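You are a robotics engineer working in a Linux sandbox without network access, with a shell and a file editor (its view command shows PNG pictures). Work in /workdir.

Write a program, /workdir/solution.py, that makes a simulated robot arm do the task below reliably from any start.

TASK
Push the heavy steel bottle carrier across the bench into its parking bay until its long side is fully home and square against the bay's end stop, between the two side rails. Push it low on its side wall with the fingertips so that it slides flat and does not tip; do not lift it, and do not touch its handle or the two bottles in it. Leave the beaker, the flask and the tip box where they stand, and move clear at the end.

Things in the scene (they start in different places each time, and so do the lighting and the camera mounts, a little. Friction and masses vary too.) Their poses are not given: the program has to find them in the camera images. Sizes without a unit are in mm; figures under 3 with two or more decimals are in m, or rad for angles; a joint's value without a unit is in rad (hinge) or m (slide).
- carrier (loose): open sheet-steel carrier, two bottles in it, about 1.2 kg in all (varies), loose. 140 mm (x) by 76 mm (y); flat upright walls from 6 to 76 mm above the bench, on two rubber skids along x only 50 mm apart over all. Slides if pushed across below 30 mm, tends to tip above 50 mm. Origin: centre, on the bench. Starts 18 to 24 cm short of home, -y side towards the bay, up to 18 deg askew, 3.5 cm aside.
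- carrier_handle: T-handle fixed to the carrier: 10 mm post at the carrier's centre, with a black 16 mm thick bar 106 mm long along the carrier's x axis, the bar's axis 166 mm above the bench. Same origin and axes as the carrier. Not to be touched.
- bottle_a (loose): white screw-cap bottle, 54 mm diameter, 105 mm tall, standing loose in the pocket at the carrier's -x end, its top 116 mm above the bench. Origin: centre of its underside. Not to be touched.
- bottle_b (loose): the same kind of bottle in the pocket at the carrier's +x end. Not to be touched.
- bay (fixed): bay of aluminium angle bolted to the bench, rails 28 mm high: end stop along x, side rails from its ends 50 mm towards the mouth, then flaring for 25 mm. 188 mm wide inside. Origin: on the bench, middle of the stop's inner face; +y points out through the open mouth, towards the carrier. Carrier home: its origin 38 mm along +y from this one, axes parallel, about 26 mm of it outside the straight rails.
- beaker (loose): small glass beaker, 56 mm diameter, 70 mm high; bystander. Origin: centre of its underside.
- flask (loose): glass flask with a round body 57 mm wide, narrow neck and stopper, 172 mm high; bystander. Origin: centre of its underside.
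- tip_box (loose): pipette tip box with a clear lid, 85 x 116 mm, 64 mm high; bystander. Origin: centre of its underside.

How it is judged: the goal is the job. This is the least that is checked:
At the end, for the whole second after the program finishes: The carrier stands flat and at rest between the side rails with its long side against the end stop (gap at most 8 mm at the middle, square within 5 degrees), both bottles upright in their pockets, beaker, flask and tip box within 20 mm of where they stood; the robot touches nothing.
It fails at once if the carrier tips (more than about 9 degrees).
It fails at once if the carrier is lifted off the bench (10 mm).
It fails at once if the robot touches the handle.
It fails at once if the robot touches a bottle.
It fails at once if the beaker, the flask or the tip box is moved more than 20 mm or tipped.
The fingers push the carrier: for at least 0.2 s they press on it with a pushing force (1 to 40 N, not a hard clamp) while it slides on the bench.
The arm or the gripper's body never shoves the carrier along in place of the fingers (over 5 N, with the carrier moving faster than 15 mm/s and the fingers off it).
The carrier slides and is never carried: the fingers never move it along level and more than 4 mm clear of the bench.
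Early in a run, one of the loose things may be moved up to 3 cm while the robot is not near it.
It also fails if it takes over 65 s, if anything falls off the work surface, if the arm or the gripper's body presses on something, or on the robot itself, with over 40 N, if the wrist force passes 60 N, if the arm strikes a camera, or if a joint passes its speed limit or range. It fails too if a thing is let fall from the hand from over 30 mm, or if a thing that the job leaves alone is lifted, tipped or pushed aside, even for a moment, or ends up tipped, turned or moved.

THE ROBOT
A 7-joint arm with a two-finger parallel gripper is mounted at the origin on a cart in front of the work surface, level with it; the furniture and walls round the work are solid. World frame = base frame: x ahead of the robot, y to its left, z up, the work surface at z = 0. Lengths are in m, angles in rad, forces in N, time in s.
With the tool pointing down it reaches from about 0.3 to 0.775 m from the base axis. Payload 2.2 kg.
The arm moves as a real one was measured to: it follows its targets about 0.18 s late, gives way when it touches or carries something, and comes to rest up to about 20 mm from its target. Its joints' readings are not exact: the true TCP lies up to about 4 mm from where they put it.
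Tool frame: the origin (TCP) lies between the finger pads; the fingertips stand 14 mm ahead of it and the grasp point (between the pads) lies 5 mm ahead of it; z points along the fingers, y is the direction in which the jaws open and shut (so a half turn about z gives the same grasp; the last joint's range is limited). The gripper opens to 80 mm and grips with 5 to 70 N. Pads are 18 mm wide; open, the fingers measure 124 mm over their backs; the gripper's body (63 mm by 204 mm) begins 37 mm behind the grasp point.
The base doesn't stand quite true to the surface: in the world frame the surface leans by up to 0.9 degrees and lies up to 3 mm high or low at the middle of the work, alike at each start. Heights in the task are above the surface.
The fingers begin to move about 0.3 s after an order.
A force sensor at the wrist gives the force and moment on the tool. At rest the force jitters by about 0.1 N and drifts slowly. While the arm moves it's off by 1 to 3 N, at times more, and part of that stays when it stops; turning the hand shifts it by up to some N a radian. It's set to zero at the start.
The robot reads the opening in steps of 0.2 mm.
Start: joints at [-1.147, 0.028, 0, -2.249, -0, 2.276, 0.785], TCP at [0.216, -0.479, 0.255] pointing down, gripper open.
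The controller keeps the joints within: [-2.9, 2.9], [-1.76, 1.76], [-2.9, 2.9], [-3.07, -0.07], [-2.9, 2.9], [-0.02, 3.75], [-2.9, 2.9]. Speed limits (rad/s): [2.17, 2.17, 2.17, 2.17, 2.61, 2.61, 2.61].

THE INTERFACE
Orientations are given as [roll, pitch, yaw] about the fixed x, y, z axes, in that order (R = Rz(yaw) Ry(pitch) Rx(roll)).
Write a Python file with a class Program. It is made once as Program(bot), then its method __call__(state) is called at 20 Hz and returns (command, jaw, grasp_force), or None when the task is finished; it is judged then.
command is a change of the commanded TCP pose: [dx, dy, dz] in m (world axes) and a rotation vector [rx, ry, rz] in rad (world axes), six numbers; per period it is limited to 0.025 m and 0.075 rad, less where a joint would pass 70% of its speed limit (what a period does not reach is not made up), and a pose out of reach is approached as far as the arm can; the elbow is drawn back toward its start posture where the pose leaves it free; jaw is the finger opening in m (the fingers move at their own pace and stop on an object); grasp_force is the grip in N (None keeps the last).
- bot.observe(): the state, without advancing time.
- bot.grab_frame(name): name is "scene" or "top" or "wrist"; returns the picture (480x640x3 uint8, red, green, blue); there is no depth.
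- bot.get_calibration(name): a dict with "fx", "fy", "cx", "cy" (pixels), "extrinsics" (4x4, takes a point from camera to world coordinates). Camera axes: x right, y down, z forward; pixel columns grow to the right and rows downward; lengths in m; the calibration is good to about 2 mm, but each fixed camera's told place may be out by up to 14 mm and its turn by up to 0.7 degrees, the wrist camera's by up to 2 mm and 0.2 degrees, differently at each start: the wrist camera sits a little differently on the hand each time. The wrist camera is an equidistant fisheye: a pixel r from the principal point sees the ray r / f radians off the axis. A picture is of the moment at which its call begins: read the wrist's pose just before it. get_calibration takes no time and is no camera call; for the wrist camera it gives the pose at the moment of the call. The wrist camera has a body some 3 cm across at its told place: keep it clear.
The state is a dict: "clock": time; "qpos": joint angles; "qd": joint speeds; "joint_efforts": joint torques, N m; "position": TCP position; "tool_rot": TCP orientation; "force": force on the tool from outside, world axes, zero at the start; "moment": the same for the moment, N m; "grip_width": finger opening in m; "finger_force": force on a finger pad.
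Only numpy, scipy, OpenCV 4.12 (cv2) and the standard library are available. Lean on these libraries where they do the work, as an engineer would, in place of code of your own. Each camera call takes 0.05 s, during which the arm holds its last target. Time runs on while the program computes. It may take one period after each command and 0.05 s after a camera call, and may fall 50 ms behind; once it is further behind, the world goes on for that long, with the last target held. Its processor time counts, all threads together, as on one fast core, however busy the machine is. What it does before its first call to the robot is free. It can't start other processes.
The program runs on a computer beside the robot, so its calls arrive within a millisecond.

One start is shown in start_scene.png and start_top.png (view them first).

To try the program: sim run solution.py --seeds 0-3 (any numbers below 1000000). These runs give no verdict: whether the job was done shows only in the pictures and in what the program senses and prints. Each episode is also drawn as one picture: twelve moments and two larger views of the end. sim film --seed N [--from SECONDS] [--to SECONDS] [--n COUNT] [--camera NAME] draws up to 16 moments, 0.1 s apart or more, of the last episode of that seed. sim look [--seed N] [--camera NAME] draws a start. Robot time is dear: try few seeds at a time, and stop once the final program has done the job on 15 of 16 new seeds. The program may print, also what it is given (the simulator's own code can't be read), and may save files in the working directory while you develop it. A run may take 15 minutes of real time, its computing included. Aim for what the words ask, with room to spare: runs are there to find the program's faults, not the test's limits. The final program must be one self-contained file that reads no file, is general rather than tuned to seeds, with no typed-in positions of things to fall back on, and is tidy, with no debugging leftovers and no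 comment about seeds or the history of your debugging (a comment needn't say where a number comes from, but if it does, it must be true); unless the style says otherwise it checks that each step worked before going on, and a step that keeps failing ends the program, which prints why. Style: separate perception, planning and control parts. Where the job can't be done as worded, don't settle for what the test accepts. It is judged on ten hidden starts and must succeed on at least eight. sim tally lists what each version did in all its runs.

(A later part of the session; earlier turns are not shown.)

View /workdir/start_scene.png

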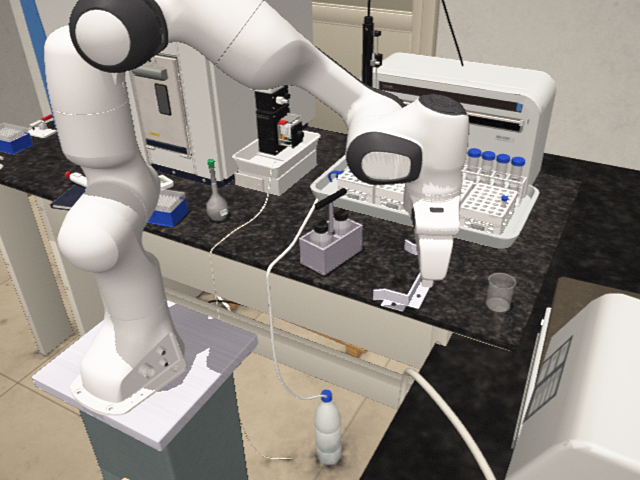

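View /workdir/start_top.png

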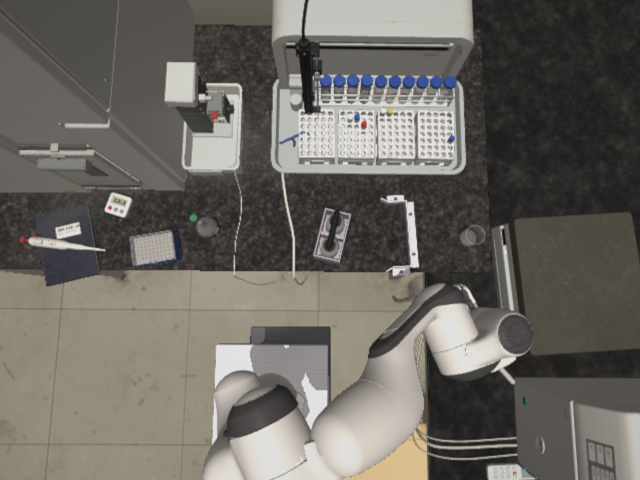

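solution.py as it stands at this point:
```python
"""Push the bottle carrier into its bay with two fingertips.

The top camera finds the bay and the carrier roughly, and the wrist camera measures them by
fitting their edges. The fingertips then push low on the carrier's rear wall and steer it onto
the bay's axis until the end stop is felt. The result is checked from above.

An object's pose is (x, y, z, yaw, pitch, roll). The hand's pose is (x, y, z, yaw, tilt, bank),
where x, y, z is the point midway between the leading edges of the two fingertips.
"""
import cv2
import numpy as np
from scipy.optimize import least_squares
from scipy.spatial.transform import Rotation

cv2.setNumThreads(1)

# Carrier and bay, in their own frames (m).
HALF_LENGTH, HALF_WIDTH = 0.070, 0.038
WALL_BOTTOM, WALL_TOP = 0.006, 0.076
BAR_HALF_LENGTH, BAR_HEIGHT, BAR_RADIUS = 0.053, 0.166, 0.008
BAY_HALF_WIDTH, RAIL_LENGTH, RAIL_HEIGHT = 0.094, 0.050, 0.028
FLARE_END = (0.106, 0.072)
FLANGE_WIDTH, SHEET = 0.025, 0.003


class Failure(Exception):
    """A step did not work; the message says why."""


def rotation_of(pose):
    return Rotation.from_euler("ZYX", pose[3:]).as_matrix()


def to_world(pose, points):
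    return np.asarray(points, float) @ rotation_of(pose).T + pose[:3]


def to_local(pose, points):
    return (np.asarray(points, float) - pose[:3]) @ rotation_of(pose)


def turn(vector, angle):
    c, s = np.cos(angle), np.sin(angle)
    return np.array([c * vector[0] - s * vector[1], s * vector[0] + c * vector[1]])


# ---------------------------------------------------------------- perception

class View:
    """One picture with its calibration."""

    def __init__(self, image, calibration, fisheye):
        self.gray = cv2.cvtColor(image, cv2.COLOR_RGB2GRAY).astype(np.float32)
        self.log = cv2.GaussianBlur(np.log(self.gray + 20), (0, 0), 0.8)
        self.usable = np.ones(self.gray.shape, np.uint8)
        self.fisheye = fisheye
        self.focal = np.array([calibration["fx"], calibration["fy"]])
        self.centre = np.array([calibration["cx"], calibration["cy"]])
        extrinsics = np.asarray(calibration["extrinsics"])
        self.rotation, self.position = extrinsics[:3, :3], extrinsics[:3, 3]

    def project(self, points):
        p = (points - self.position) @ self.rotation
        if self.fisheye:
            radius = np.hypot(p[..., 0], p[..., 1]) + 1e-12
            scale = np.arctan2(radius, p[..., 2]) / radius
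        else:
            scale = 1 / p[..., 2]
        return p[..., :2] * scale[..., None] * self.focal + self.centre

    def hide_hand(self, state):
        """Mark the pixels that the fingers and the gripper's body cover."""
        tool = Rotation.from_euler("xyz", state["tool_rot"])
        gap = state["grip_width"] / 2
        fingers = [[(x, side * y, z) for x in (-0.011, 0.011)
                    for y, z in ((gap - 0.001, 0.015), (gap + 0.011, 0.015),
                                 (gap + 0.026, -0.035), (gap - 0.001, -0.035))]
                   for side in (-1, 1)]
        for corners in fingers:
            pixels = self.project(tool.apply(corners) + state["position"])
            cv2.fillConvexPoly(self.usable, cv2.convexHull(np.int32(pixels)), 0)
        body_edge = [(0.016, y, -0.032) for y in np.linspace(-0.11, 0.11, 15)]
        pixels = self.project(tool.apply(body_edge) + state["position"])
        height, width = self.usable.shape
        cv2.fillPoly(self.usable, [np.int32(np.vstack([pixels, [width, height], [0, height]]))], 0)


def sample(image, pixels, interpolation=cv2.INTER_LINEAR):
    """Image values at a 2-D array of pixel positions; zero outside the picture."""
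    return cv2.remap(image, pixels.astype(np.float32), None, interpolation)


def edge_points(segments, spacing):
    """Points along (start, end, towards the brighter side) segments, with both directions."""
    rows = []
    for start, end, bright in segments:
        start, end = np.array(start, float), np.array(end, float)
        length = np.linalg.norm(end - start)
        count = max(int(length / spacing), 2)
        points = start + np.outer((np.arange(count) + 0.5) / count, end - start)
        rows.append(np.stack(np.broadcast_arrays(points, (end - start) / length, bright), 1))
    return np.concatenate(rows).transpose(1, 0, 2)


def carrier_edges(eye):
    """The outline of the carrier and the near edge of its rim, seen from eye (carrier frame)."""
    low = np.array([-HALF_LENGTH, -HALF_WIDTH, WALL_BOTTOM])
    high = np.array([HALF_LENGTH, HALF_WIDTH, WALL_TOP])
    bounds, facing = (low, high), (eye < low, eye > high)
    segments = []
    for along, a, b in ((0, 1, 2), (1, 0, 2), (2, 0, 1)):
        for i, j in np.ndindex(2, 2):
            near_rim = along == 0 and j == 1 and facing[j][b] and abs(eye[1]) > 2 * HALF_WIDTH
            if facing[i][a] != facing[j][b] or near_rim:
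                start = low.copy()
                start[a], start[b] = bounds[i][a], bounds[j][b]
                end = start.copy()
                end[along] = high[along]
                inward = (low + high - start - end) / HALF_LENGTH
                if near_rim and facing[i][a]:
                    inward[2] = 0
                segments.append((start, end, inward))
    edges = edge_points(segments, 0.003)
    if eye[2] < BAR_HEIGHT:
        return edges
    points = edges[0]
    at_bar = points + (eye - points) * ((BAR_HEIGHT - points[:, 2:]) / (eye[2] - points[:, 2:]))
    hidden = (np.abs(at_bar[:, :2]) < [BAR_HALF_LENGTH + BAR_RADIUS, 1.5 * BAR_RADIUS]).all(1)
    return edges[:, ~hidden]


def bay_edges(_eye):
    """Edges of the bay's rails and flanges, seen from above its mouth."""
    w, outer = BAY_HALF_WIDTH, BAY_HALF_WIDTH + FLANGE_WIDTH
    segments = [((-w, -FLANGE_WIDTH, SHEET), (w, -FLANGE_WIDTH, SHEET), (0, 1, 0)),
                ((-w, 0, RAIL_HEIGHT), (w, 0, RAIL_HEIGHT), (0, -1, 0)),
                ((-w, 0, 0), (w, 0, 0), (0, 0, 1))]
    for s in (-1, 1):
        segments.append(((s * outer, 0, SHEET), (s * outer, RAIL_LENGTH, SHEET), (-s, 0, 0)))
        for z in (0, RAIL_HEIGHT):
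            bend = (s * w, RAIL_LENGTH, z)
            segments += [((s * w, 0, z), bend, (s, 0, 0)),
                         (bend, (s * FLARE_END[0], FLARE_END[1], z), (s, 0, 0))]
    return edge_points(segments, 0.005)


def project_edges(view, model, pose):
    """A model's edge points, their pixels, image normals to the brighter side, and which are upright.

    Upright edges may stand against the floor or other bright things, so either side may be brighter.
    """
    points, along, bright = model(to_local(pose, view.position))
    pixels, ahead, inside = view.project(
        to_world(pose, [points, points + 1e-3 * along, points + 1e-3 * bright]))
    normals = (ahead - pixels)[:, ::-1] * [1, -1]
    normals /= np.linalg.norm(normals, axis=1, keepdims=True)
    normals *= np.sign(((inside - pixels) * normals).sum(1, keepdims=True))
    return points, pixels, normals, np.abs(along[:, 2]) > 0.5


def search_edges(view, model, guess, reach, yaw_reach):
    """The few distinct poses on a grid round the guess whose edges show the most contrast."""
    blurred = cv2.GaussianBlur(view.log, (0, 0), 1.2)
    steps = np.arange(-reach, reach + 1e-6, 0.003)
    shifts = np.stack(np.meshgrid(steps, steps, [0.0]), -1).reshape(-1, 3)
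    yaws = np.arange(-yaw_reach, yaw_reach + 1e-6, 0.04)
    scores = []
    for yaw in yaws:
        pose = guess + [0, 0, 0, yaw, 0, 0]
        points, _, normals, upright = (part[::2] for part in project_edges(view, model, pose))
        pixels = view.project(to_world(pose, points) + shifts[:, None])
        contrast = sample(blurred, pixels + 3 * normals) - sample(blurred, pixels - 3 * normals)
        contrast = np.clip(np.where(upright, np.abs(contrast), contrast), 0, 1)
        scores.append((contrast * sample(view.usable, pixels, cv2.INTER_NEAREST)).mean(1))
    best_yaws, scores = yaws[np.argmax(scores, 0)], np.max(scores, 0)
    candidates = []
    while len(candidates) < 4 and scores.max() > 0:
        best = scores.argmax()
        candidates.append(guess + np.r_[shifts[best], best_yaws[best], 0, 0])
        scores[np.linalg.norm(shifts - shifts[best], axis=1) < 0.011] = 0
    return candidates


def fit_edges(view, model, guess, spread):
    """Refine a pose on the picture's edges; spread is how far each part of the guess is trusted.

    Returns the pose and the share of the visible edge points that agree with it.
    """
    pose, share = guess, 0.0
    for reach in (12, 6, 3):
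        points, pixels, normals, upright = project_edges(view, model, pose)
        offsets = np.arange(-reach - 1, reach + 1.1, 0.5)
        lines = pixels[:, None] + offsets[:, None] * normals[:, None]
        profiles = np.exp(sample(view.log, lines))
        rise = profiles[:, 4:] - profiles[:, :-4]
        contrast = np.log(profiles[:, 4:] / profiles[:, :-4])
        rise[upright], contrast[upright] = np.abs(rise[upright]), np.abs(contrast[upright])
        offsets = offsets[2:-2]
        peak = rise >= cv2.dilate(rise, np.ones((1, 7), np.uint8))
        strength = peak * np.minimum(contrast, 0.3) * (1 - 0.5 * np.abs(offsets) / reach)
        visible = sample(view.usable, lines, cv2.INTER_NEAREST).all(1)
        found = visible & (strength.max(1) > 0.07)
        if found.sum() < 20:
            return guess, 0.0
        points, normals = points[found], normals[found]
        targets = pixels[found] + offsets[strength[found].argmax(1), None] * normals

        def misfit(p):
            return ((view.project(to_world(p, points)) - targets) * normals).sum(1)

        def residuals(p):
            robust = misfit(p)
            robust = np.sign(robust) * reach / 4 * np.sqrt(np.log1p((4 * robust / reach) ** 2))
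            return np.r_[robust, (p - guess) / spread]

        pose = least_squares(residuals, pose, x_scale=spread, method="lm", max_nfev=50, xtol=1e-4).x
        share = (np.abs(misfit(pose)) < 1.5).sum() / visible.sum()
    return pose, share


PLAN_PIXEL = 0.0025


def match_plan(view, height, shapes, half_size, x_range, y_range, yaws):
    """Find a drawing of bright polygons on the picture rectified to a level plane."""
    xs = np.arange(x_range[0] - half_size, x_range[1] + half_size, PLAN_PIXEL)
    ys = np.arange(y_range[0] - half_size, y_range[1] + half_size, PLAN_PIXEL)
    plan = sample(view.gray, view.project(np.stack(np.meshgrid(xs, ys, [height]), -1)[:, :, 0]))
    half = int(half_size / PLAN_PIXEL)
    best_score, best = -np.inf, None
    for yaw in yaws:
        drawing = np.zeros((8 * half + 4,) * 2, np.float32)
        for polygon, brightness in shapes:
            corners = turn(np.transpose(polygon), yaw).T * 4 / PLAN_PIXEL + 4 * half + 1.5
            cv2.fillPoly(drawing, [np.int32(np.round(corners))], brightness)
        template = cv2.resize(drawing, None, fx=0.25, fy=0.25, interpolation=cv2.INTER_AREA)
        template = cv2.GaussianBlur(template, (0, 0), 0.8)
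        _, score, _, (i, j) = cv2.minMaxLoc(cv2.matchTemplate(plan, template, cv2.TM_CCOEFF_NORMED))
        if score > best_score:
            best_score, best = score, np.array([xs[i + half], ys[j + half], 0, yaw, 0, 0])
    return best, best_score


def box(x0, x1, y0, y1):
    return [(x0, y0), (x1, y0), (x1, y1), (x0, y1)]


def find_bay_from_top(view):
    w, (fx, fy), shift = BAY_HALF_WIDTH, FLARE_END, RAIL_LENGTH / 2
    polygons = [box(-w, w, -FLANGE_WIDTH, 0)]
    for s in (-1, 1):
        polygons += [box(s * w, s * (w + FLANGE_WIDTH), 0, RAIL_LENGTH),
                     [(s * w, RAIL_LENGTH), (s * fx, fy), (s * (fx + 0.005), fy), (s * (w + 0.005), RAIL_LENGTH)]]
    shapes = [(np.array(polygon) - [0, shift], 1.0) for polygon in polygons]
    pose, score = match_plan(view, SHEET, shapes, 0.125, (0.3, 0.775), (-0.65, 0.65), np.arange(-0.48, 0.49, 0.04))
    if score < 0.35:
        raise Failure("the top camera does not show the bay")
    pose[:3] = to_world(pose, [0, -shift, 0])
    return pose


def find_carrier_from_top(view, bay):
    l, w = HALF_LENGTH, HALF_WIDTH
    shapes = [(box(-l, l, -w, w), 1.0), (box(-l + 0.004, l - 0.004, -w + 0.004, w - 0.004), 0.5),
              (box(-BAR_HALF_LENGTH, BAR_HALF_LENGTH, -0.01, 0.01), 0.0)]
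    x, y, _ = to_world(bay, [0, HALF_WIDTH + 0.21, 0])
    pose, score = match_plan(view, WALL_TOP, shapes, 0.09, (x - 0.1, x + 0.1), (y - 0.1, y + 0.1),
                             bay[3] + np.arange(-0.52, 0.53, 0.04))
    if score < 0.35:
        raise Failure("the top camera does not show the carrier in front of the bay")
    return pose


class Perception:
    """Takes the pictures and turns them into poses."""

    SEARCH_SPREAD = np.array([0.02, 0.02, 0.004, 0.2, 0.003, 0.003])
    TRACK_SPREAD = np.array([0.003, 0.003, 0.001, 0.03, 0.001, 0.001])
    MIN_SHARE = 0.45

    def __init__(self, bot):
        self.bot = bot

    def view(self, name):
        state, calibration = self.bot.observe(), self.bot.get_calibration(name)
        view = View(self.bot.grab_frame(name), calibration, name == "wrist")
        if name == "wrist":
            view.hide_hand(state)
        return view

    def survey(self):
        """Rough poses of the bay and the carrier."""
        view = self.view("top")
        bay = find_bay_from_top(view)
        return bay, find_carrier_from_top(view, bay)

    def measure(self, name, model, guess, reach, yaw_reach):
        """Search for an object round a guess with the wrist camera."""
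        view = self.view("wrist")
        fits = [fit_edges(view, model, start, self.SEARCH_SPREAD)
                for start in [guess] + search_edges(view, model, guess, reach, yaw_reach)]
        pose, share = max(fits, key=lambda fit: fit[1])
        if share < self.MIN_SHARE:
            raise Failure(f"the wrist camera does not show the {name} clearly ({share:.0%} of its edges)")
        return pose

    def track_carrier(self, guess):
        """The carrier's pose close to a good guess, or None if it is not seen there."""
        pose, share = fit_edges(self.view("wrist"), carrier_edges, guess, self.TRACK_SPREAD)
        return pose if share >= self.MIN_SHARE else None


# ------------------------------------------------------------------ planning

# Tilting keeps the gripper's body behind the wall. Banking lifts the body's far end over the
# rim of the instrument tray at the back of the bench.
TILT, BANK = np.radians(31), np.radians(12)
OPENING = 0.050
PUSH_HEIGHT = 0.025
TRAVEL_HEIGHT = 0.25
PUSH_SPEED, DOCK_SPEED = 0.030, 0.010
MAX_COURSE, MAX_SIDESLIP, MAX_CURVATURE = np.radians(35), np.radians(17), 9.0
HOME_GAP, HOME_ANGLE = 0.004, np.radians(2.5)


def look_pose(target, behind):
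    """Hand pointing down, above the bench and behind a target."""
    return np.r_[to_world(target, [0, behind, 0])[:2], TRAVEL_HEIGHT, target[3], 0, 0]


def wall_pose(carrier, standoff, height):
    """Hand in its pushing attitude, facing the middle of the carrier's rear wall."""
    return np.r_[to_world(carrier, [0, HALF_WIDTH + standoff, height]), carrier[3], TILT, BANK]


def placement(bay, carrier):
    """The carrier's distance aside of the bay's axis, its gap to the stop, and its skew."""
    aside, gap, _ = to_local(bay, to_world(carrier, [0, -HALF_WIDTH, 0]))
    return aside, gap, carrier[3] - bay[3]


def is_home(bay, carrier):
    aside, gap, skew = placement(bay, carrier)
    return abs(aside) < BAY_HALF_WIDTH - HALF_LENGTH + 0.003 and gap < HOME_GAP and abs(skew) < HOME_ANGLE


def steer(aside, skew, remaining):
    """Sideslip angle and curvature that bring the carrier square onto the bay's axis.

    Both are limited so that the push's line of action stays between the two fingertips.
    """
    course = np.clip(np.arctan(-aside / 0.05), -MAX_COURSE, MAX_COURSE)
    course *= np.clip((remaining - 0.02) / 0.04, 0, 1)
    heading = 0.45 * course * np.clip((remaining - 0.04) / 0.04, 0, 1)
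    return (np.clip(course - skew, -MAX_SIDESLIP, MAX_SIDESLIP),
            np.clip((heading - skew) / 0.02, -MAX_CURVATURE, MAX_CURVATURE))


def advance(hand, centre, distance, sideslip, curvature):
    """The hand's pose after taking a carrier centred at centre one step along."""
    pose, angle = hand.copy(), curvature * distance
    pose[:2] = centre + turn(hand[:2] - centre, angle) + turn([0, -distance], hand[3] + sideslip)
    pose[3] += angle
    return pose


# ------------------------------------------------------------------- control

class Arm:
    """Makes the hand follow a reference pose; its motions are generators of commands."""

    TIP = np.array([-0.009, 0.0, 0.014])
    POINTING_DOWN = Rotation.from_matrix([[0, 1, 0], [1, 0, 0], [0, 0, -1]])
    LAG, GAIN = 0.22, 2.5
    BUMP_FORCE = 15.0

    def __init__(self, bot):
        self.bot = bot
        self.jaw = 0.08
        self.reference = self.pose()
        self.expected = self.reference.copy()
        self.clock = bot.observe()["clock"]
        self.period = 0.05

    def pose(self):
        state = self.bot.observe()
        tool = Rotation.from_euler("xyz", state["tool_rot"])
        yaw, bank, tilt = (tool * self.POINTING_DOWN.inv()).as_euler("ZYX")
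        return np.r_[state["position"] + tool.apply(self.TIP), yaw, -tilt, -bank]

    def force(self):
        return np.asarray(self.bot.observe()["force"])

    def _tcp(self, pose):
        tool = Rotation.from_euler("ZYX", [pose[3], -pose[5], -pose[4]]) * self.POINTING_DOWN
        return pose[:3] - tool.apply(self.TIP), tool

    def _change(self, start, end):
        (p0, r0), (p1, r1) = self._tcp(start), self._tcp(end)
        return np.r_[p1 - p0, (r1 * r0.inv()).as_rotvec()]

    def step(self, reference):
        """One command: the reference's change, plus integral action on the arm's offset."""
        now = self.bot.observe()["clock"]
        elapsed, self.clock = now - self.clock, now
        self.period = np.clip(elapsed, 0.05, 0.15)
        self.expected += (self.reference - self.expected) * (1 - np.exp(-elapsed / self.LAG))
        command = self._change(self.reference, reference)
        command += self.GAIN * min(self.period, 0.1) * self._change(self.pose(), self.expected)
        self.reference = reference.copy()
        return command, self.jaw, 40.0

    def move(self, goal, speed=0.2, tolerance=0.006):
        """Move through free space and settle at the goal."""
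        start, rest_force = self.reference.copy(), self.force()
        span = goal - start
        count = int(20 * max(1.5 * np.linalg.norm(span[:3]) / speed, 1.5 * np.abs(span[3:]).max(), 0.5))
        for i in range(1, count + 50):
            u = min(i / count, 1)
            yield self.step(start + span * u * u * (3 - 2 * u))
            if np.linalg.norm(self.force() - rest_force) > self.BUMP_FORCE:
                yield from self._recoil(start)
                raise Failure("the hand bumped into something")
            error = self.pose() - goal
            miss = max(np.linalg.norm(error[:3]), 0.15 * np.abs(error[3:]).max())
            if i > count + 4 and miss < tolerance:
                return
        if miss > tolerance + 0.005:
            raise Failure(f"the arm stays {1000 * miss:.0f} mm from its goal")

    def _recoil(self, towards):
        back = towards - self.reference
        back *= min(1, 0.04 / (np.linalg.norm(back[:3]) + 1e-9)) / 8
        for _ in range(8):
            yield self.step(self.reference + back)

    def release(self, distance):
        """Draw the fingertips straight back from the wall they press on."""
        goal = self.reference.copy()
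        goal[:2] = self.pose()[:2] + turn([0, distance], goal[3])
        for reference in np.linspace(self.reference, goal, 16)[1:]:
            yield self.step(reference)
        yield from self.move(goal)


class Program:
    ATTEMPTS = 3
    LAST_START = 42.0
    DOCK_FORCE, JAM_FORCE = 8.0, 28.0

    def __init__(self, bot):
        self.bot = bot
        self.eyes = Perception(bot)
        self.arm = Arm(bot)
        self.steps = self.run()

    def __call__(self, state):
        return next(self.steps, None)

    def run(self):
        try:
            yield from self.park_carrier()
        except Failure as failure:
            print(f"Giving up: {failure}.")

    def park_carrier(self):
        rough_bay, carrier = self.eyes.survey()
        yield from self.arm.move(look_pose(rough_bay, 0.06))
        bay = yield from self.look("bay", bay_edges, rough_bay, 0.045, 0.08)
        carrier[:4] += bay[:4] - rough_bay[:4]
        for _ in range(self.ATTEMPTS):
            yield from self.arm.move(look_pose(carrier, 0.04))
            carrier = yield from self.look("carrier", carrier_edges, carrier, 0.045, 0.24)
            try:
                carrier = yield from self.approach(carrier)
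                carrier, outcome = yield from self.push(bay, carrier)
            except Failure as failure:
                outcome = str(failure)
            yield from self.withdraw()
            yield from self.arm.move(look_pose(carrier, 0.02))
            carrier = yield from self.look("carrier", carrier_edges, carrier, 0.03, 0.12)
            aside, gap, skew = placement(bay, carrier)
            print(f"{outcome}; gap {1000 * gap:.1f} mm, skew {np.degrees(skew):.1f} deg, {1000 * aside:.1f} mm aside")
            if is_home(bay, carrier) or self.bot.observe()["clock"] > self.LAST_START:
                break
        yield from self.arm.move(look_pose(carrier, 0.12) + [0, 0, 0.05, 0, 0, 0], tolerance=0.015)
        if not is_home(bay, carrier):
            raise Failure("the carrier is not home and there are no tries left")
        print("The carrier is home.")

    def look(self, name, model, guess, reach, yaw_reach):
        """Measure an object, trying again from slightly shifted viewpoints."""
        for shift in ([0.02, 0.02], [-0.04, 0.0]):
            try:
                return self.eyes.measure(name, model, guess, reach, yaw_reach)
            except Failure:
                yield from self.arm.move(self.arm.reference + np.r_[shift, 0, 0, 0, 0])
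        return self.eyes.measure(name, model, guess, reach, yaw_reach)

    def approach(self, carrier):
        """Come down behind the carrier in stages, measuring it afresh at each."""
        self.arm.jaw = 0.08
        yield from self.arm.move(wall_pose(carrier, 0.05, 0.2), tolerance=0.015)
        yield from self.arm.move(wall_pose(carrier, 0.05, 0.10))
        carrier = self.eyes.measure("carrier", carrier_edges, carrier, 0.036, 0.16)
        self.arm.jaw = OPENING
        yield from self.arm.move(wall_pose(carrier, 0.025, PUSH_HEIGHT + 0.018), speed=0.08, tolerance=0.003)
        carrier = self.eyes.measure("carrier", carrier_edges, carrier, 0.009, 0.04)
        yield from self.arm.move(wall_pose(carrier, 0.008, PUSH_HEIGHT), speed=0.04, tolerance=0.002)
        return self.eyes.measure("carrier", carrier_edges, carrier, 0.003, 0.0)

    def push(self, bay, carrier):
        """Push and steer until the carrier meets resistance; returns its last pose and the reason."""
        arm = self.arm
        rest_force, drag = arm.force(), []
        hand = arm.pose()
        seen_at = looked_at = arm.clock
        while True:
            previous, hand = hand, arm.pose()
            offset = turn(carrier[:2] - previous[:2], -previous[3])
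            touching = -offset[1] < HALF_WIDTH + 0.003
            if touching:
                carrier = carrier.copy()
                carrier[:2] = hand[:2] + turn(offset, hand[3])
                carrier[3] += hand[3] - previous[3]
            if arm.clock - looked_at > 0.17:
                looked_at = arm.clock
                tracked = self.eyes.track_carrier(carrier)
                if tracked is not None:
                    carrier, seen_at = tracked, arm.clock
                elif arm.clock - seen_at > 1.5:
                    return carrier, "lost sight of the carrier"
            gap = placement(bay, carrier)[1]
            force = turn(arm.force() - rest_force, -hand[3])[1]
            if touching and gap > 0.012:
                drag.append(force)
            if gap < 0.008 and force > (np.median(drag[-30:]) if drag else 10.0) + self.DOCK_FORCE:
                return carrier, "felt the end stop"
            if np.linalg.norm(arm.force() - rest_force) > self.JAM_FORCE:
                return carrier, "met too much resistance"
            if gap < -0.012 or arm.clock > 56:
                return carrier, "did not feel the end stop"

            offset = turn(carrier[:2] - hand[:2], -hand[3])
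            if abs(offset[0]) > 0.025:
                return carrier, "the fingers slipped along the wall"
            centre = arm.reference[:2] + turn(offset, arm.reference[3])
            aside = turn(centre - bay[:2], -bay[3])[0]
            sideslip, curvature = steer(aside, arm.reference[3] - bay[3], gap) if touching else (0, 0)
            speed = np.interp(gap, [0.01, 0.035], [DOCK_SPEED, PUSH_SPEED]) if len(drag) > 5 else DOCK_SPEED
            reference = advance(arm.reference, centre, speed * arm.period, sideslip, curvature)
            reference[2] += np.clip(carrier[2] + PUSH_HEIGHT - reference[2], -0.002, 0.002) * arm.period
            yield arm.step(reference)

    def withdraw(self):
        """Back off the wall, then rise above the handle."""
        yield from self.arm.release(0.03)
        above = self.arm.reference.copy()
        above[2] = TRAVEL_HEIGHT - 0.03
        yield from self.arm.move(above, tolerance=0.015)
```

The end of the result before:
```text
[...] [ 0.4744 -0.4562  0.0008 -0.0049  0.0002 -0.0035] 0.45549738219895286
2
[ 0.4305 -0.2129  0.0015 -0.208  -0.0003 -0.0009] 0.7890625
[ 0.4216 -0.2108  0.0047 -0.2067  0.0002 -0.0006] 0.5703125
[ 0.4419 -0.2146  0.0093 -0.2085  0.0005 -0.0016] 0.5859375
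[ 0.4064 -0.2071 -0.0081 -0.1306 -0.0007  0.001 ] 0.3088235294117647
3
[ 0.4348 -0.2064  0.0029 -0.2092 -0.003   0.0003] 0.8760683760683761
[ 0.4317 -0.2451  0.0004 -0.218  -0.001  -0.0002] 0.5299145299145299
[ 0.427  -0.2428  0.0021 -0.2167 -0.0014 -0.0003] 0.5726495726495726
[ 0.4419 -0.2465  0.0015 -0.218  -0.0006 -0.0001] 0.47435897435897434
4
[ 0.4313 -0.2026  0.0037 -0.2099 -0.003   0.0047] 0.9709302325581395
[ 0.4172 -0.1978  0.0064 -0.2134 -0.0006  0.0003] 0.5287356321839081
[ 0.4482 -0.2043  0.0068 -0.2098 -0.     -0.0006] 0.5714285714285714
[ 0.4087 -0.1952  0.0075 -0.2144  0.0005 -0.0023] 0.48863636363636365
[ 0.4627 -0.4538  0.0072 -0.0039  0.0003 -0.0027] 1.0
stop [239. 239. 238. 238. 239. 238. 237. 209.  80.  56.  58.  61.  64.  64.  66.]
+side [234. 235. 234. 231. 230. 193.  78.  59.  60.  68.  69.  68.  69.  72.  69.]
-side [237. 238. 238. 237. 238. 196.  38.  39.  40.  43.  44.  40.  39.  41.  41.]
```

```bash
cd /workdir; python3 - <<'E'
s=open('solution.py').read()
s=s.replace("FLANGE_WIDTH, SHEET = 0.025, 0.003","SIDE_FLANGE, STOP_FLANGE, SHEET = 0.025, 0.028, 0.003").replace("-FLANGE_WIDTH","-STOP_FLANGE").replace("+ FLANGE_WIDTH","+ SIDE_FLANGE").replace("MIN_SHARE = 0.45","MIN_SHARE = 0.6")
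open('solution.py','w').write(s)
E
cat > tail.py <<'E'

# ---- development recorder
import pickle, os
_Base = Program
class Program(_Base):
    def __init__(self, bot):
        self.log=[]; self.frames=[]; self.fits=[]
        super().__init__(bot)
        me=self
        def view(name):
            st,c=bot.observe(),bot.get_calibration(name); im=bot.grab_frame(name)
            me.frames.append((name,st,c,im)); v=View(im,c,name=='wrist')
            if name=='wrist': v.hide_hand(st)
            return v
        self.eyes.view=view
        global fit_edges
        f0=fit_edges
        def f(view,model,guess,spread):
            r=f0(view,model,guess,spread); me.fits.append((len(me.frames)-1,model.__name__,guess,*r)); return r
        fit_edges=f
    def __call__(self, st):
        self.log.append((st,self.arm.reference.copy(),self.arm.pose()))
        r=super().__call__(st)
        if r is None:
            os.makedirs('rec',exist_ok=True); n='rec/%d.pkl'%os.getpid()
            pickle.dump((self.log,self.frames,self.fits),open(n,'wb')); print(n)
        return r
E
cat > an.py <<'E'
import pickle,sys,cv2,numpy as np,solution as S
np.set_printoptions(precision=1,suppress=True,linewidth=190)
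log,fr,fits=pickle.load(open(sys.argv[1],'rb'))
U=np.array([1e3]*3+[57.3]*3)
best={}
for i,m,g,p,s in fits:
    if i not in best or s>best[i][2]:best[i]=(m,p,s)
T=np.array([l[0]['clock'] for l in log]);bay=[b[1] for b in best.values() if b[0]=='bay_edges'][0];print('bay',bay*U)
ims=[];keys=sorted(best);show=keys[:5]+[keys[int(k)] for k in np.linspace(6,len(keys)-2,3)]+keys[-1:] if len(keys)>9 else keys
for n,i in enumerate(keys):
    m,p,s=best[i];_,st,c,im=fr[i];k=min(np.searchsorted(T,st['clock']),len(T)-1);h=log[k][2]
    if n<8 or n%2==0 or n>len(keys)-8:
        print('%.2f'%st['clock'],'%.2f'%s,p*U,'plc',np.array(S.placement(bay,p))*[1e3,1e3,57.3],'hand',S.to_local(p,h[:3])*1e3,round((h[3]-p[3])*57.3,1),'err',(h-log[k][1])*U,'F',st['force'])
    if i in show:
        v=S.View(im,c,True);im=im[:,:,::-1].copy()
        for q in S.project_edges(v,getattr(S,m),p)[1]:cv2.circle(im,tuple(np.int32(q+.5)),1,(0,0,255),-1)
        ims.append(im)
while len(ims)<9:ims.append(ims[0]*0)
cv2.imwrite('W.png',np.vstack([np.hstack(ims[i:i+3]) for i in (0,3,6)]))
q=np.array([l[0]['qpos'] for l in log]);print(q.min(0),q.max(0))
E
cat solution.py tail.py > dev.py; sim run dev.py --seeds 3; python3 an.py rec/$(ls -t rec|head -1)
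```

View /workdir/W.png

```text
seed 3: ran (31.41 s, 0.56 s of it while the program computed)
  peaks (forces smoothed over 0.04 s; joint_speed as a share of its limit): {'wrist_N': 14.96, 'joint_speed': 0.73}
  printed:
    felt the end stop; gap 0.0 mm, skew -0.3 deg, -3.5 mm aside
    The carrier is home.
    rec/1127.pkl
seed 3 drawn, picture: /workdir/pics/film_8_3.png
1 run
bay [ 456.8 -456.5    5.4   -0.2    0.1   -0.1]
4.47 0.92 [ 456.8 -456.5    5.4   -0.2    0.1   -0.1] plc [  0. -38.   0.] hand [  7.8  50.6 244.5] 1.5 err [-0.8 -0.4 -0.3 -1.   0.1 -0.1] F [-2.4 -1.5 -0.1]
6.67 0.71 [ 426.4 -210.9    1.6  -12.1    0.1   -0.2] plc [-39.1 208.3 -11.9] hand [ -7.   37.  248.6] 0.7 err [-2.1 -5.6  0.1  0.3  0.3  0.1] F [-1.9 -0.9 -0.1]
9.72 0.83 [ 430.  -200.     4.3  -12.2   -0.4   -0.7] plc [-35.6 219.3 -12. ] hand [  3.8  75.6 100.7] 0.1 err [ 4.1 -1.   2.9 -0.   0.2  0.2] F [-2.  -1.4 -0.2]
12.60 1.00 [ 429.2 -203.1    1.2  -12.3   -0.4   -0.7] plc [-36.5 216.2 -12.1] hand [ 1.8 65.9 44. ] 0.3 err [ 1.7 -0.7 -2.1  0.2  0.1  0.1] F [-2.  -1.  -0.5]
14.15 0.94 [ 428.8 -203.1    1.2  -12.1   -0.4   -0.7] plc [-36.8 216.2 -12. ] hand [-0.  47.9 25.1] -0.1 err [-0.1  1.9  0.1  0.   0.  -0.1] F [-2.5 -1.  -0.3]
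14.35 0.94 [ 428.8 -203.     1.2  -12.1   -0.4   -0.7] plc [-36.7 216.2 -11.9] hand [ 1.7 47.5 25.4] -0.1 err [1.9 3.2 0.3 0.1 0.1 0. ] F [-1.9 -1.  -0.6]
14.55 0.94 [ 428.9 -203.2    1.1  -12.1   -0.4   -0.7] plc [-36.6 216.  -11.9] hand [ 1.6 45.  25.6] -0.1 err [1.8 2.5 0.3 0.1 0.1 0.1] F [-2.4 -0.9 -0.5]
14.75 0.95 [ 428.9 -203.2    1.   -12.1   -0.4   -0.7] plc [-36.6 216.  -11.9] hand [ 1.6 42.1 25.5] -0.2 err [1.5 1.6 0.2 0.  0.1 0.1] F [-2.4 -0.6 -0.6]
14.95 0.93 [ 428.9 -203.     1.2  -12.1   -0.4   -0.7] plc [-36.7 216.3 -11.9] hand [ 1.5 39.8 25.2] -0.2 err [ 1.3  1.6 -0.  -0.   0.   0.1] F [-2.2 -0.9 -0.5]
15.35 0.92 [ 428.9 -203.2    1.   -11.9   -0.5   -0.6] plc [-36.5 216.  -11.8] hand [ 2.  37.1 25. ] 0.8 err [ 2.5  3.2 -0.4 -1.4 -0.   0.1] F [-2.5  0.  -0. ]
15.75 0.93 [ 428.4 -203.5    0.9  -11.7   -0.5   -0.6] plc [-36.9 215.7 -11.5] hand [ 3.7 38.8 23.9] 5.4 err [ 5.7 15.3 -1.6 -2.8 -0.7  0.5] F [-3.8  7.2  5.7]
16.15 0.93 [ 428.7 -213.8    0.8   -4.8   -0.5   -0.6] plc [-32.  204.8  -4.6] hand [ 3.9 38.5 23.7] 4.5 err [ 2.5 16.4 -1.8 -3.  -0.5  0.3] F [-1.7  6.2  1. ]
16.55 0.86 [ 424.4 -241.     1.3    4.9   -0.5   -0.6] plc [-29.8 177.5   5.1] hand [ 3.8 36.5 24. ] -0.2 err [-9.7 -1.3 -1.  -2.4  0.1 -0.8] F [-2.   3.4 -3.1]
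16.95 0.90 [ 426.1 -246.4    1.2    5.3   -0.5   -0.6] plc [-27.9 172.1   5.4] hand [ 4.5 36.8 23.8] 1.3 err [-11.3   4.8  -1.4  -1.8  -0.1  -0.7] F [-6.5  4.  -1.9]
17.35 0.95 [ 436.1 -257.7    1.1    4.5   -0.5   -0.6] plc [-18.4 160.9   4.6] hand [ 4.6 37.5 24.4] 2.6 err [-4.7  5.6 -1.  -1.3 -0.   0.3] F [-6.2  3.  -1.7]
17.75 0.92 [ 444.  -267.1    1.1    4.2   -0.5   -0.6] plc [-10.6 151.4   4.4] hand [ 4.6 37.9 24.7] 3.1 err [-0.4  8.  -0.7 -0.4 -0.2  0.8] F [-5.2  3.5 -2. ]
18.15 0.92 [ 450.4 -278.5    1.2    7.4   -0.5   -0.6] plc [ -2.  140.3   7.6] hand [ 4.3 36.7 24.6] 0.7 err [ 0.4  7.1 -0.7  1.4  0.1  0.3] F [-3.8  3.  -2.9]
18.55 0.92 [ 454.  -288.8    1.7    6.6   -0.5   -0.6] plc [  1.1 129.9   6.8] hand [ 4.3 36.5 24.7] 0.0 err [ 1.9  8.6 -0.2  1.4 -0.2  0.1] F [-2.6  4.3 -3.4]
18.95 0.88 [ 455.6 -300.7    2.8    5.6   -0.5   -0.6] plc [  2.  118.    5.8] hand [ 4.3 36.5 24.9] -0.6 err [ 2.   8.7  0.9  1.1 -0.3  0.2] F [-1.8  4.7 -2.5]
19.35 0.90 [ 455.5 -313.7    2.9    4.5   -0.5   -0.6] plc [  1.2 104.9   4.7] hand [ 4.2 36.5 24.9] -0.7 err [ 1.   7.5  0.5  0.8 -0.2  0.2] F [-1.7  4.2 -2.3]
19.75 0.90 [ 454.7 -326.5    2.     3.2   -0.5   -0.6] plc [-0.4 92.1  3.4] hand [ 4.2 36.6 24.9] -0.5 err [-0.2  6.9 -0.6  0.5 -0.1  0. ] F [-1.2  4.3 -2.4]
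20.15 0.90 [ 454.1 -338.8    2.     2.2   -0.5   -0.6] plc [-1.6 79.7  2.4] hand [ 4.2 36.6 24.9] -0.3 err [-1.   6.6 -0.5  0.2  0.1 -0.1] F [-2.1  4.1 -3.2]
20.55 0.80 [ 454.9 -349.7    3.     1.5   -0.5   -0.6] plc [-1.2 68.8  1.7] hand [ 3.3 35.  24.2] -0.2 err [-1.4  6.  -0.2  0.1  0.4 -0.2] F [-1.7  4.2 -2.8]
20.95 0.92 [ 454.2 -362.6    2.6    0.8   -0.5   -0.6] plc [-2.3 55.9  1. ] hand [ 4.4 36.2 24.8] 0.0 err [-1.1  6.2 -0.3  0.1  0.4 -0.2] F [-1.7  4.5 -2.7]
21.35 0.90 [ 455.  -374.4    2.4    0.4   -0.5   -0.6] plc [-1.7 44.1  0.6] hand [ 4.3 36.5 24.9] 0.0 err [-0.7  6.8 -0.5  0.1 -0.  -0.1] F [-2.3  4.5 -3.2]
21.75 0.89 [ 455.8 -385.9    2.5    0.1   -0.5   -0.6] plc [-1.1 32.6  0.3] hand [ 4.4 36.3 24.8] 0.1 err [ 0.1  7.1 -0.4  0.1 -0.1 -0. ] F [-2.5  4.6 -2.9]
22.15 0.87 [ 456.1 -396.7    2.9    0.    -0.5   -0.6] plc [-0.8 21.8  0.2] hand [ 4.7 36.  24.7] 0.0 err [ 0.6  5.5 -0.3  0.1 -0.   0. ] F [-2.1  3.9 -3.2]
22.55 0.85 [ 456.3 -404.5    3.     0.1   -0.5   -0.6] plc [-0.5 14.   0.3] hand [ 4.7 36.  24.7] -0.1 err [ 0.7  4.2 -0.2  0.1 -0.   0. ] F [-2.   4.2 -2.8]
22.75 0.85 [ 456.3 -407.4    3.1    0.2   -0.5   -0.6] plc [-0.4 11.1  0.4] hand [ 4.7 36.  24.7] -0.2 err [ 0.7  3.7 -0.2  0.1 -0.   0. ] F [-1.6  4.5 -2.8]
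22.95 0.84 [ 456.3 -409.9    3.3    0.3   -0.5   -0.6] plc [-0.4  8.6  0.5] hand [ 4.7 35.9 24.7] -0.3 err [ 0.6  3.2 -0.1  0.1 -0.   0. ] F [-2.1  5.1 -2.5]
23.15 0.85 [ 456.1 -410.1    2.8    0.5   -0.5   -0.6] plc [-0.5  8.4  0.7] hand [ 4.8 35.8 24.6] -0.4 err [ 0.4  5.  -0.8  0.1 -0.2 -0. ] F [-1.8  5.9 -2.9]
23.35 0.85 [ 456.1 -410.3    2.5    0.6   -0.5   -0.6] plc [-0.4  8.2  0.8] hand [ 4.8 35.8 24.5] -0.5 err [ 0.3  6.7 -1.1  0.2 -0.4 -0. ] F [-2.1  7.3 -2.5]
23.55 0.89 [ 456.  -410.4    2.5    0.6   -0.5   -0.6] plc [-0.5  8.1  0.8] hand [ 4.8 35.7 24.5] -0.5 err [ 0.3  8.5 -1.2  0.2 -0.5 -0. ] F [-2.5  9.3 -2.2]
23.75 0.87 [ 456.  -410.4    2.4    0.6   -0.5   -0.6] plc [-0.5  8.   0.8] hand [ 4.8 35.5 24.4] -0.5 err [ 0.3 10.3 -1.3  0.2 -0.7  0. ] F [-3.4 11.7 -1.6]
28.90 0.69 [ 453.6 -418.5    4.1   -0.4   -0.4   -0.6] plc [-3.5  0.  -0.3] hand [  7.4  25.2 242.8] 1.1 err [ 3.8 -0.1 -3.4  0.   0.3  0.1] F [-1.5 -1.2 -0.6]
[-1.1 -0.2 -0.2 -2.6 -2.   2.1 -1.5] [-0.1  0.6  0.5 -1.9  0.   2.9  0.8]
```

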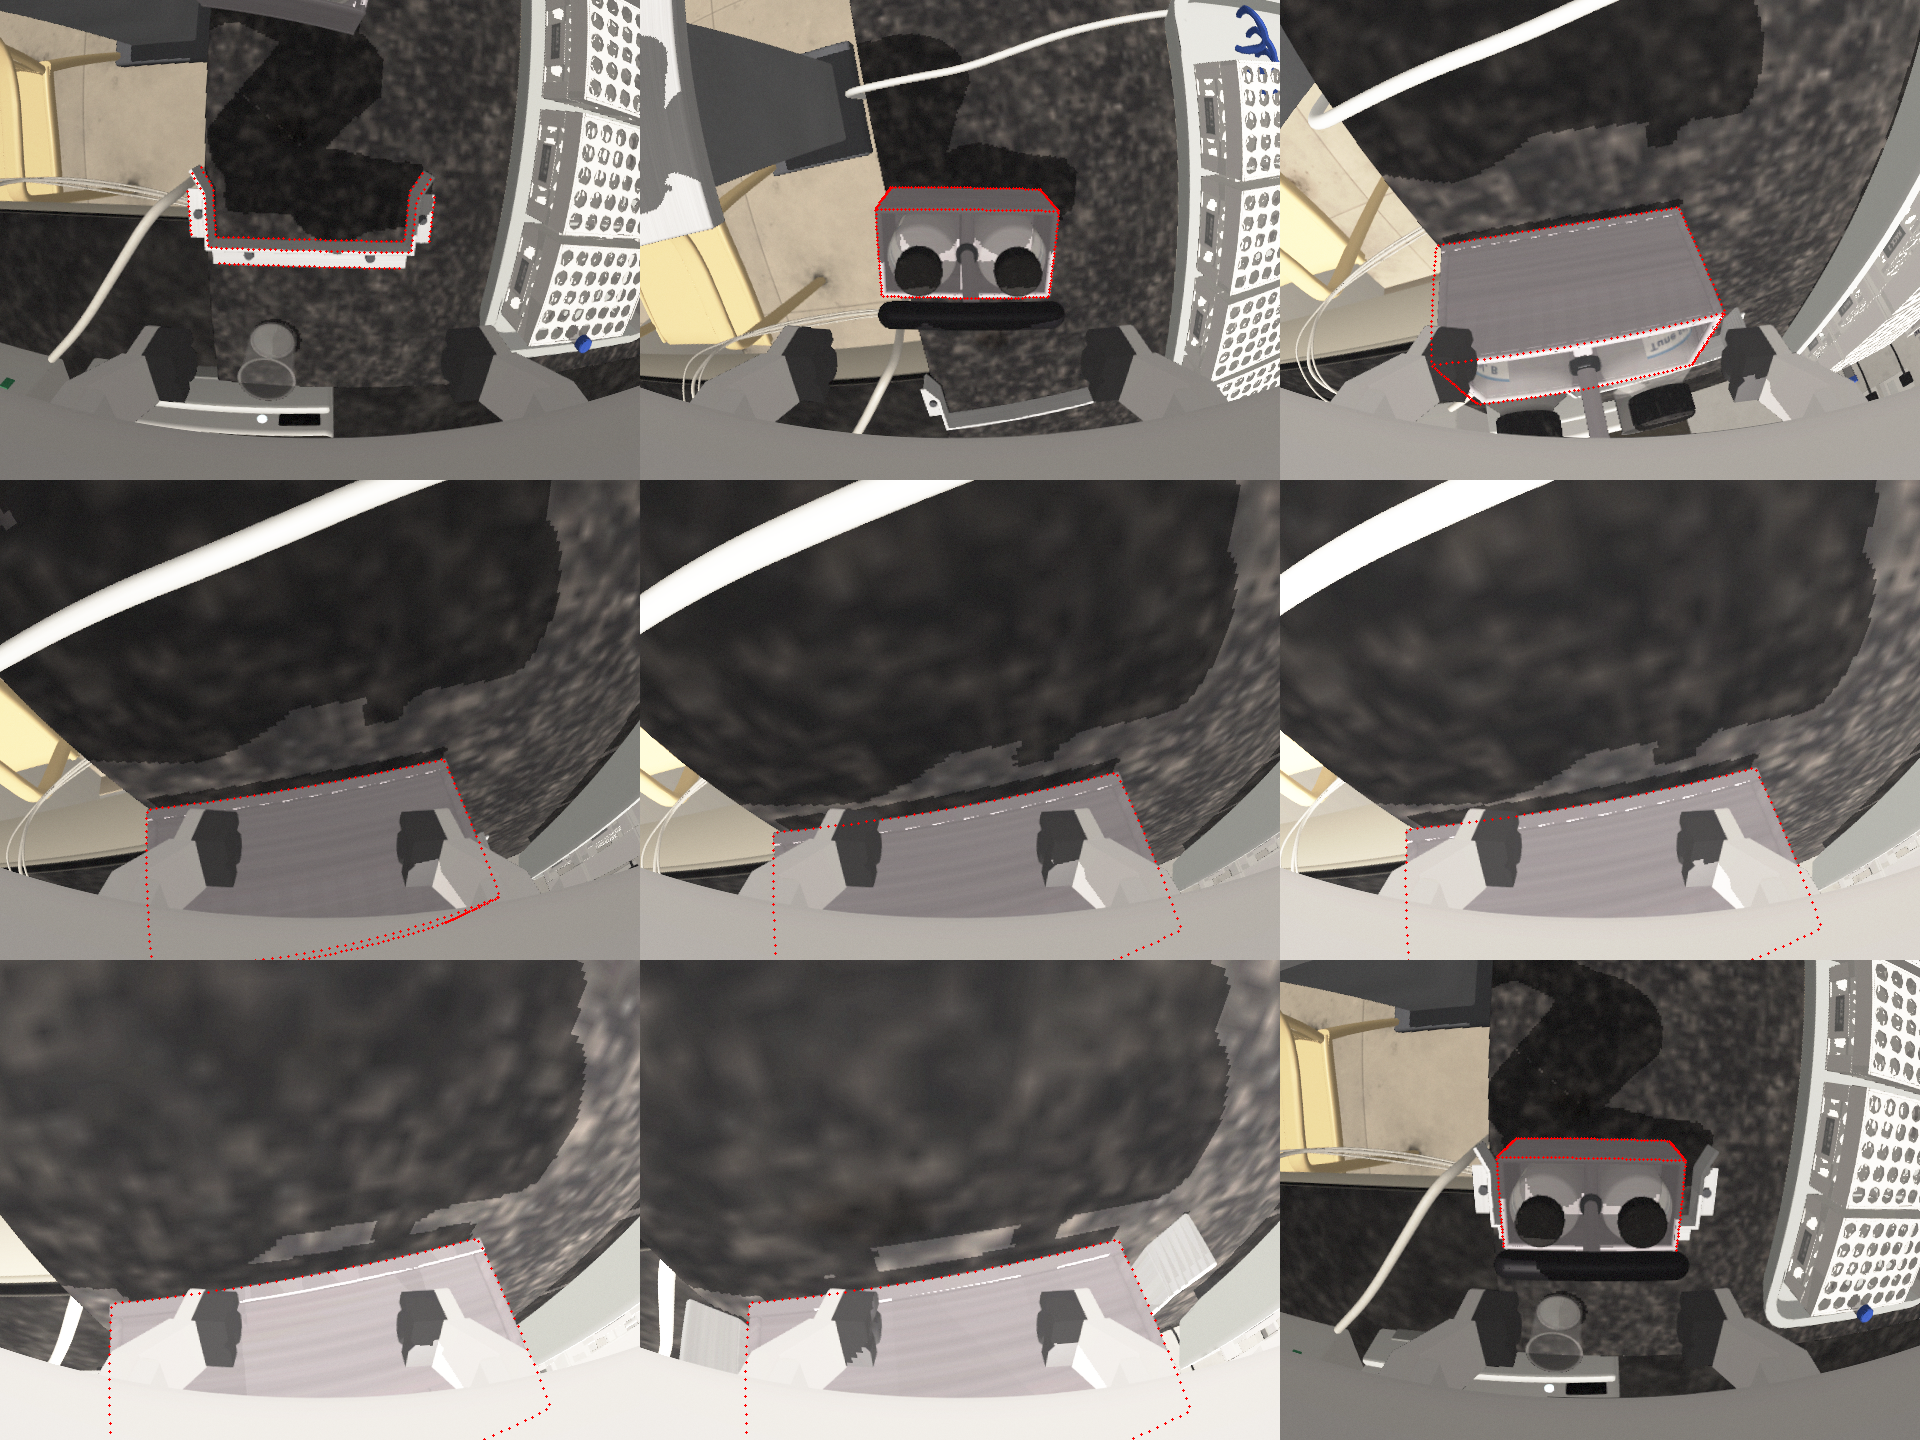

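```bash
cd /workdir; python3 - <<'E'
s=open('solution.py').read()
def rep(a,b):
    global s
    assert s.count(a)==1,a
    s=s.replace(a,b)
a=s.index("    def push(self, bay, carrier):");b=s.index("    def withdraw")
s=s[:a]+'''    def push(self, bay, carrier):
        """Push and steer until the carrier meets resistance; returns its last pose and the reason."""
        arm, tracker = self.arm, Tracker(self.eyes, carrier, self.arm.pose(), self.arm.clock)
        rest_force, start, level = arm.force(), carrier[:2], arm.reference[2]
        drag, loaded = [], False
        while True:
            hand = arm.pose()
            force = arm.force() - rest_force
            resistance = turn(force, -hand[3])[1]
            carrier = tracker.update(hand, arm.clock)
            gap = placement(bay, carrier)[1]
            offset = turn(carrier[:2] - hand[:2], -hand[3])
            moved = np.linalg.norm(carrier[:2] - start)
            loaded = loaded or (tracker.touching and resistance > 2.0) or moved > 0.003
            if moved > 0.005 and gap > DOCK_ZONE:
                drag.append(resistance)

            if gap < DOCK_ZONE and resistance > (np.median(drag[-30:]) if drag else 10.0) + self.DOCK_FORCE:
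                return carrier, "felt the end stop"
            if np.linalg.norm(force) > self.JAM_FORCE:
                return carrier, "met too much resistance"
            if gap < -DOCK_ZONE or arm.clock > self.LAST_PUSH:
                return carrier, "did not feel the end stop"
            if arm.clock - tracker.seen_at > 1.5:
                return carrier, "lost sight of the carrier"
            if abs(offset[0]) > 0.025:
                return carrier, "the fingers slipped along the wall"

            if loaded:
                arm.give_way()
            centre = arm.reference[:2] + turn(offset, arm.reference[3])
            aside = turn(centre - bay[:2], -bay[3])[0]
            steering = np.array(steer(aside, arm.reference[3] - bay[3], gap)) * np.clip(moved / 0.006 - 0.3, 0, 1)
            reference = advance(arm.reference, centre, push_speed(moved, gap) * arm.period, *steering)
            if loaded:
                reference[2] += climb_rate(force[2], hand[2] - level) * arm.period
            yield arm.step(reference)

'''+s[b:]
rep("    LAST_START = 42.0\n","    LAST_START, LAST_PUSH = 42.0, 56.0\n")
rep("PUSH_SPEED, DOCK_SPEED = 0.030, 0.010","PUSH_SPEED, DOCK_SPEED = 0.030, 0.012\nDOCK_ZONE = 0.020")
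rep('''def advance(''','''def push_speed(moved, gap):
    """Slow while the carrier breaks free and while it docks."""
    return min(np.interp(moved, [0.003, 0.03], [DOCK_SPEED, PUSH_SPEED]),
               np.interp(gap, [0.015, 0.04], [DOCK_SPEED, PUSH_SPEED]))


def climb_rate(upward_force, rise):
    """Vertical speed that keeps the fingertips bearing lightly down on the wall, near their level.

    The pads grip the wall, so holding a fixed height could lever the rear skid off the bench.
    """
    return 0.002 * (upward_force - 1.0) + 2.5 * (np.clip(rise, -0.002, 0.003) - rise)


def advance(''')
rep('''    def move(self''','''    def give_way(self):
        """Accept the hand's offset along the push and in height, so that no force winds up there."""
        error = self.pose() - self.expected
        along = turn([0, 1], self.reference[3])
        shift = np.r_[along * (along @ error[:2]), error[2], 0, 0, 0]
        self.reference, self.expected = self.reference + shift, self.expected + shift

    def move(self''')
rep('''# ------------------------------------------------------------------ planning''','''class Tracker:
    """Follows the carrier during a push; between pictures it is taken to move with the hand."""

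    def __init__(self, eyes, carrier, hand, clock):
        self.eyes, self.carrier, self.hand = eyes, carrier, hand
        self.seen_at = self.looked_at = clock
        self.touching = False

    def update(self, hand, clock):
        offset = turn(self.carrier[:2] - self.hand[:2], -self.hand[3])
        self.touching = -offset[1] < HALF_WIDTH + 0.003
        if self.touching:
            self.carrier = self.carrier.copy()
            self.carrier[:2] = hand[:2] + turn(offset, hand[3])
            self.carrier[3] += hand[3] - self.hand[3]
        self.hand = hand
        if clock - self.looked_at > 0.17:
            self.looked_at = clock
            seen = self.eyes.track_carrier(self.carrier)
            if seen is not None:
                self.carrier, self.seen_at = seen, clock
        return self.carrier


# ------------------------------------------------------------------ planning''')
rep("MIN_SHARE = 0.6","MIN_SHARE = 0.5")
open('solution.py','w').write(s)
E
cat > tr.py <<'E'
import pickle,sys,cv2,numpy as np,solution as S
log,fr,fits=pickle.load(open(sys.argv[1],'rb'))
ims=[]
for i in (1,3,4,12,35):
    _,st,c,im=fr[i];v=S.View(im,c,True);print(v.position)
    # x-z slice at a fixed y
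    y=min(v.position[1]-.12,-.1)
    X,Z=np.meshgrid(np.arange(.58,.76,.0005),np.arange(.14,-.01,-.0005))
    o=S.sample(im[:,:,::-1].copy(),v.project(np.stack([X,0*X+y,Z],-1)))
    for x in np.arange(.58,.76,.02):j=int(round((x-.58)*2000));cv2.line(o,(j,0),(j,300),(0,160,0));cv2.putText(o,'%.0f'%(x*1e3),(j,10),0,.35,(0,0,255))
    for z in np.arange(0,.14,.02):j=int(round((.14-z)*2000));cv2.line(o,(0,j),(400,j),(0,160,0));cv2.putText(o,'%.0f'%(z*1e3),(0,j),0,.35,(0,0,255))
    ims.append(o)
ims.append(cv2.addWeighted(ims[0],.5,ims[3],.5,0))
cv2.imwrite('O.png',cv2.resize(np.vstack([np.hstack(ims[:3]),np.hstack(ims[3:])]),None,fx=1.6,fy=1.6))
E
python3 tr.py rec/1127.pkl
python3 - <<'E'
import pickle,glob
for f in sorted(glob.glob('/workdir/cap/*')):print(f,pickle.load(open(f,'rb'))['top_c']['extrinsics'][:3,3])
E
```

View /workdir/O.png

```text
[ 0.46241564 -0.32405671  0.3431422 ]
[ 0.46508933 -0.00833892  0.14098633]
[ 0.46045095 -0.02125325  0.08146103]
[ 0.44930736 -0.04947682  0.06271356]
[ 0.44389332 -0.18425426  0.06356815]
/workdir/cap/0_868.pkl [ 0.26210987 -0.12920892  1.37022834]
/workdir/cap/1_867.pkl [ 0.27638019 -0.12918894  1.36335434]
/workdir/cap/2_866.pkl [ 0.26855221 -0.11814685  1.3322887 ]
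/workdir/cap/3_863.pkl [ 0.27874771 -0.11039413  1.3429926 ]
/workdir/cap/4_901.pkl [ 0.24949915 -0.12217209  1.35791782]
/workdir/cap/5_899.pkl [ 0.27233318 -0.12115415  1.32538523]
```

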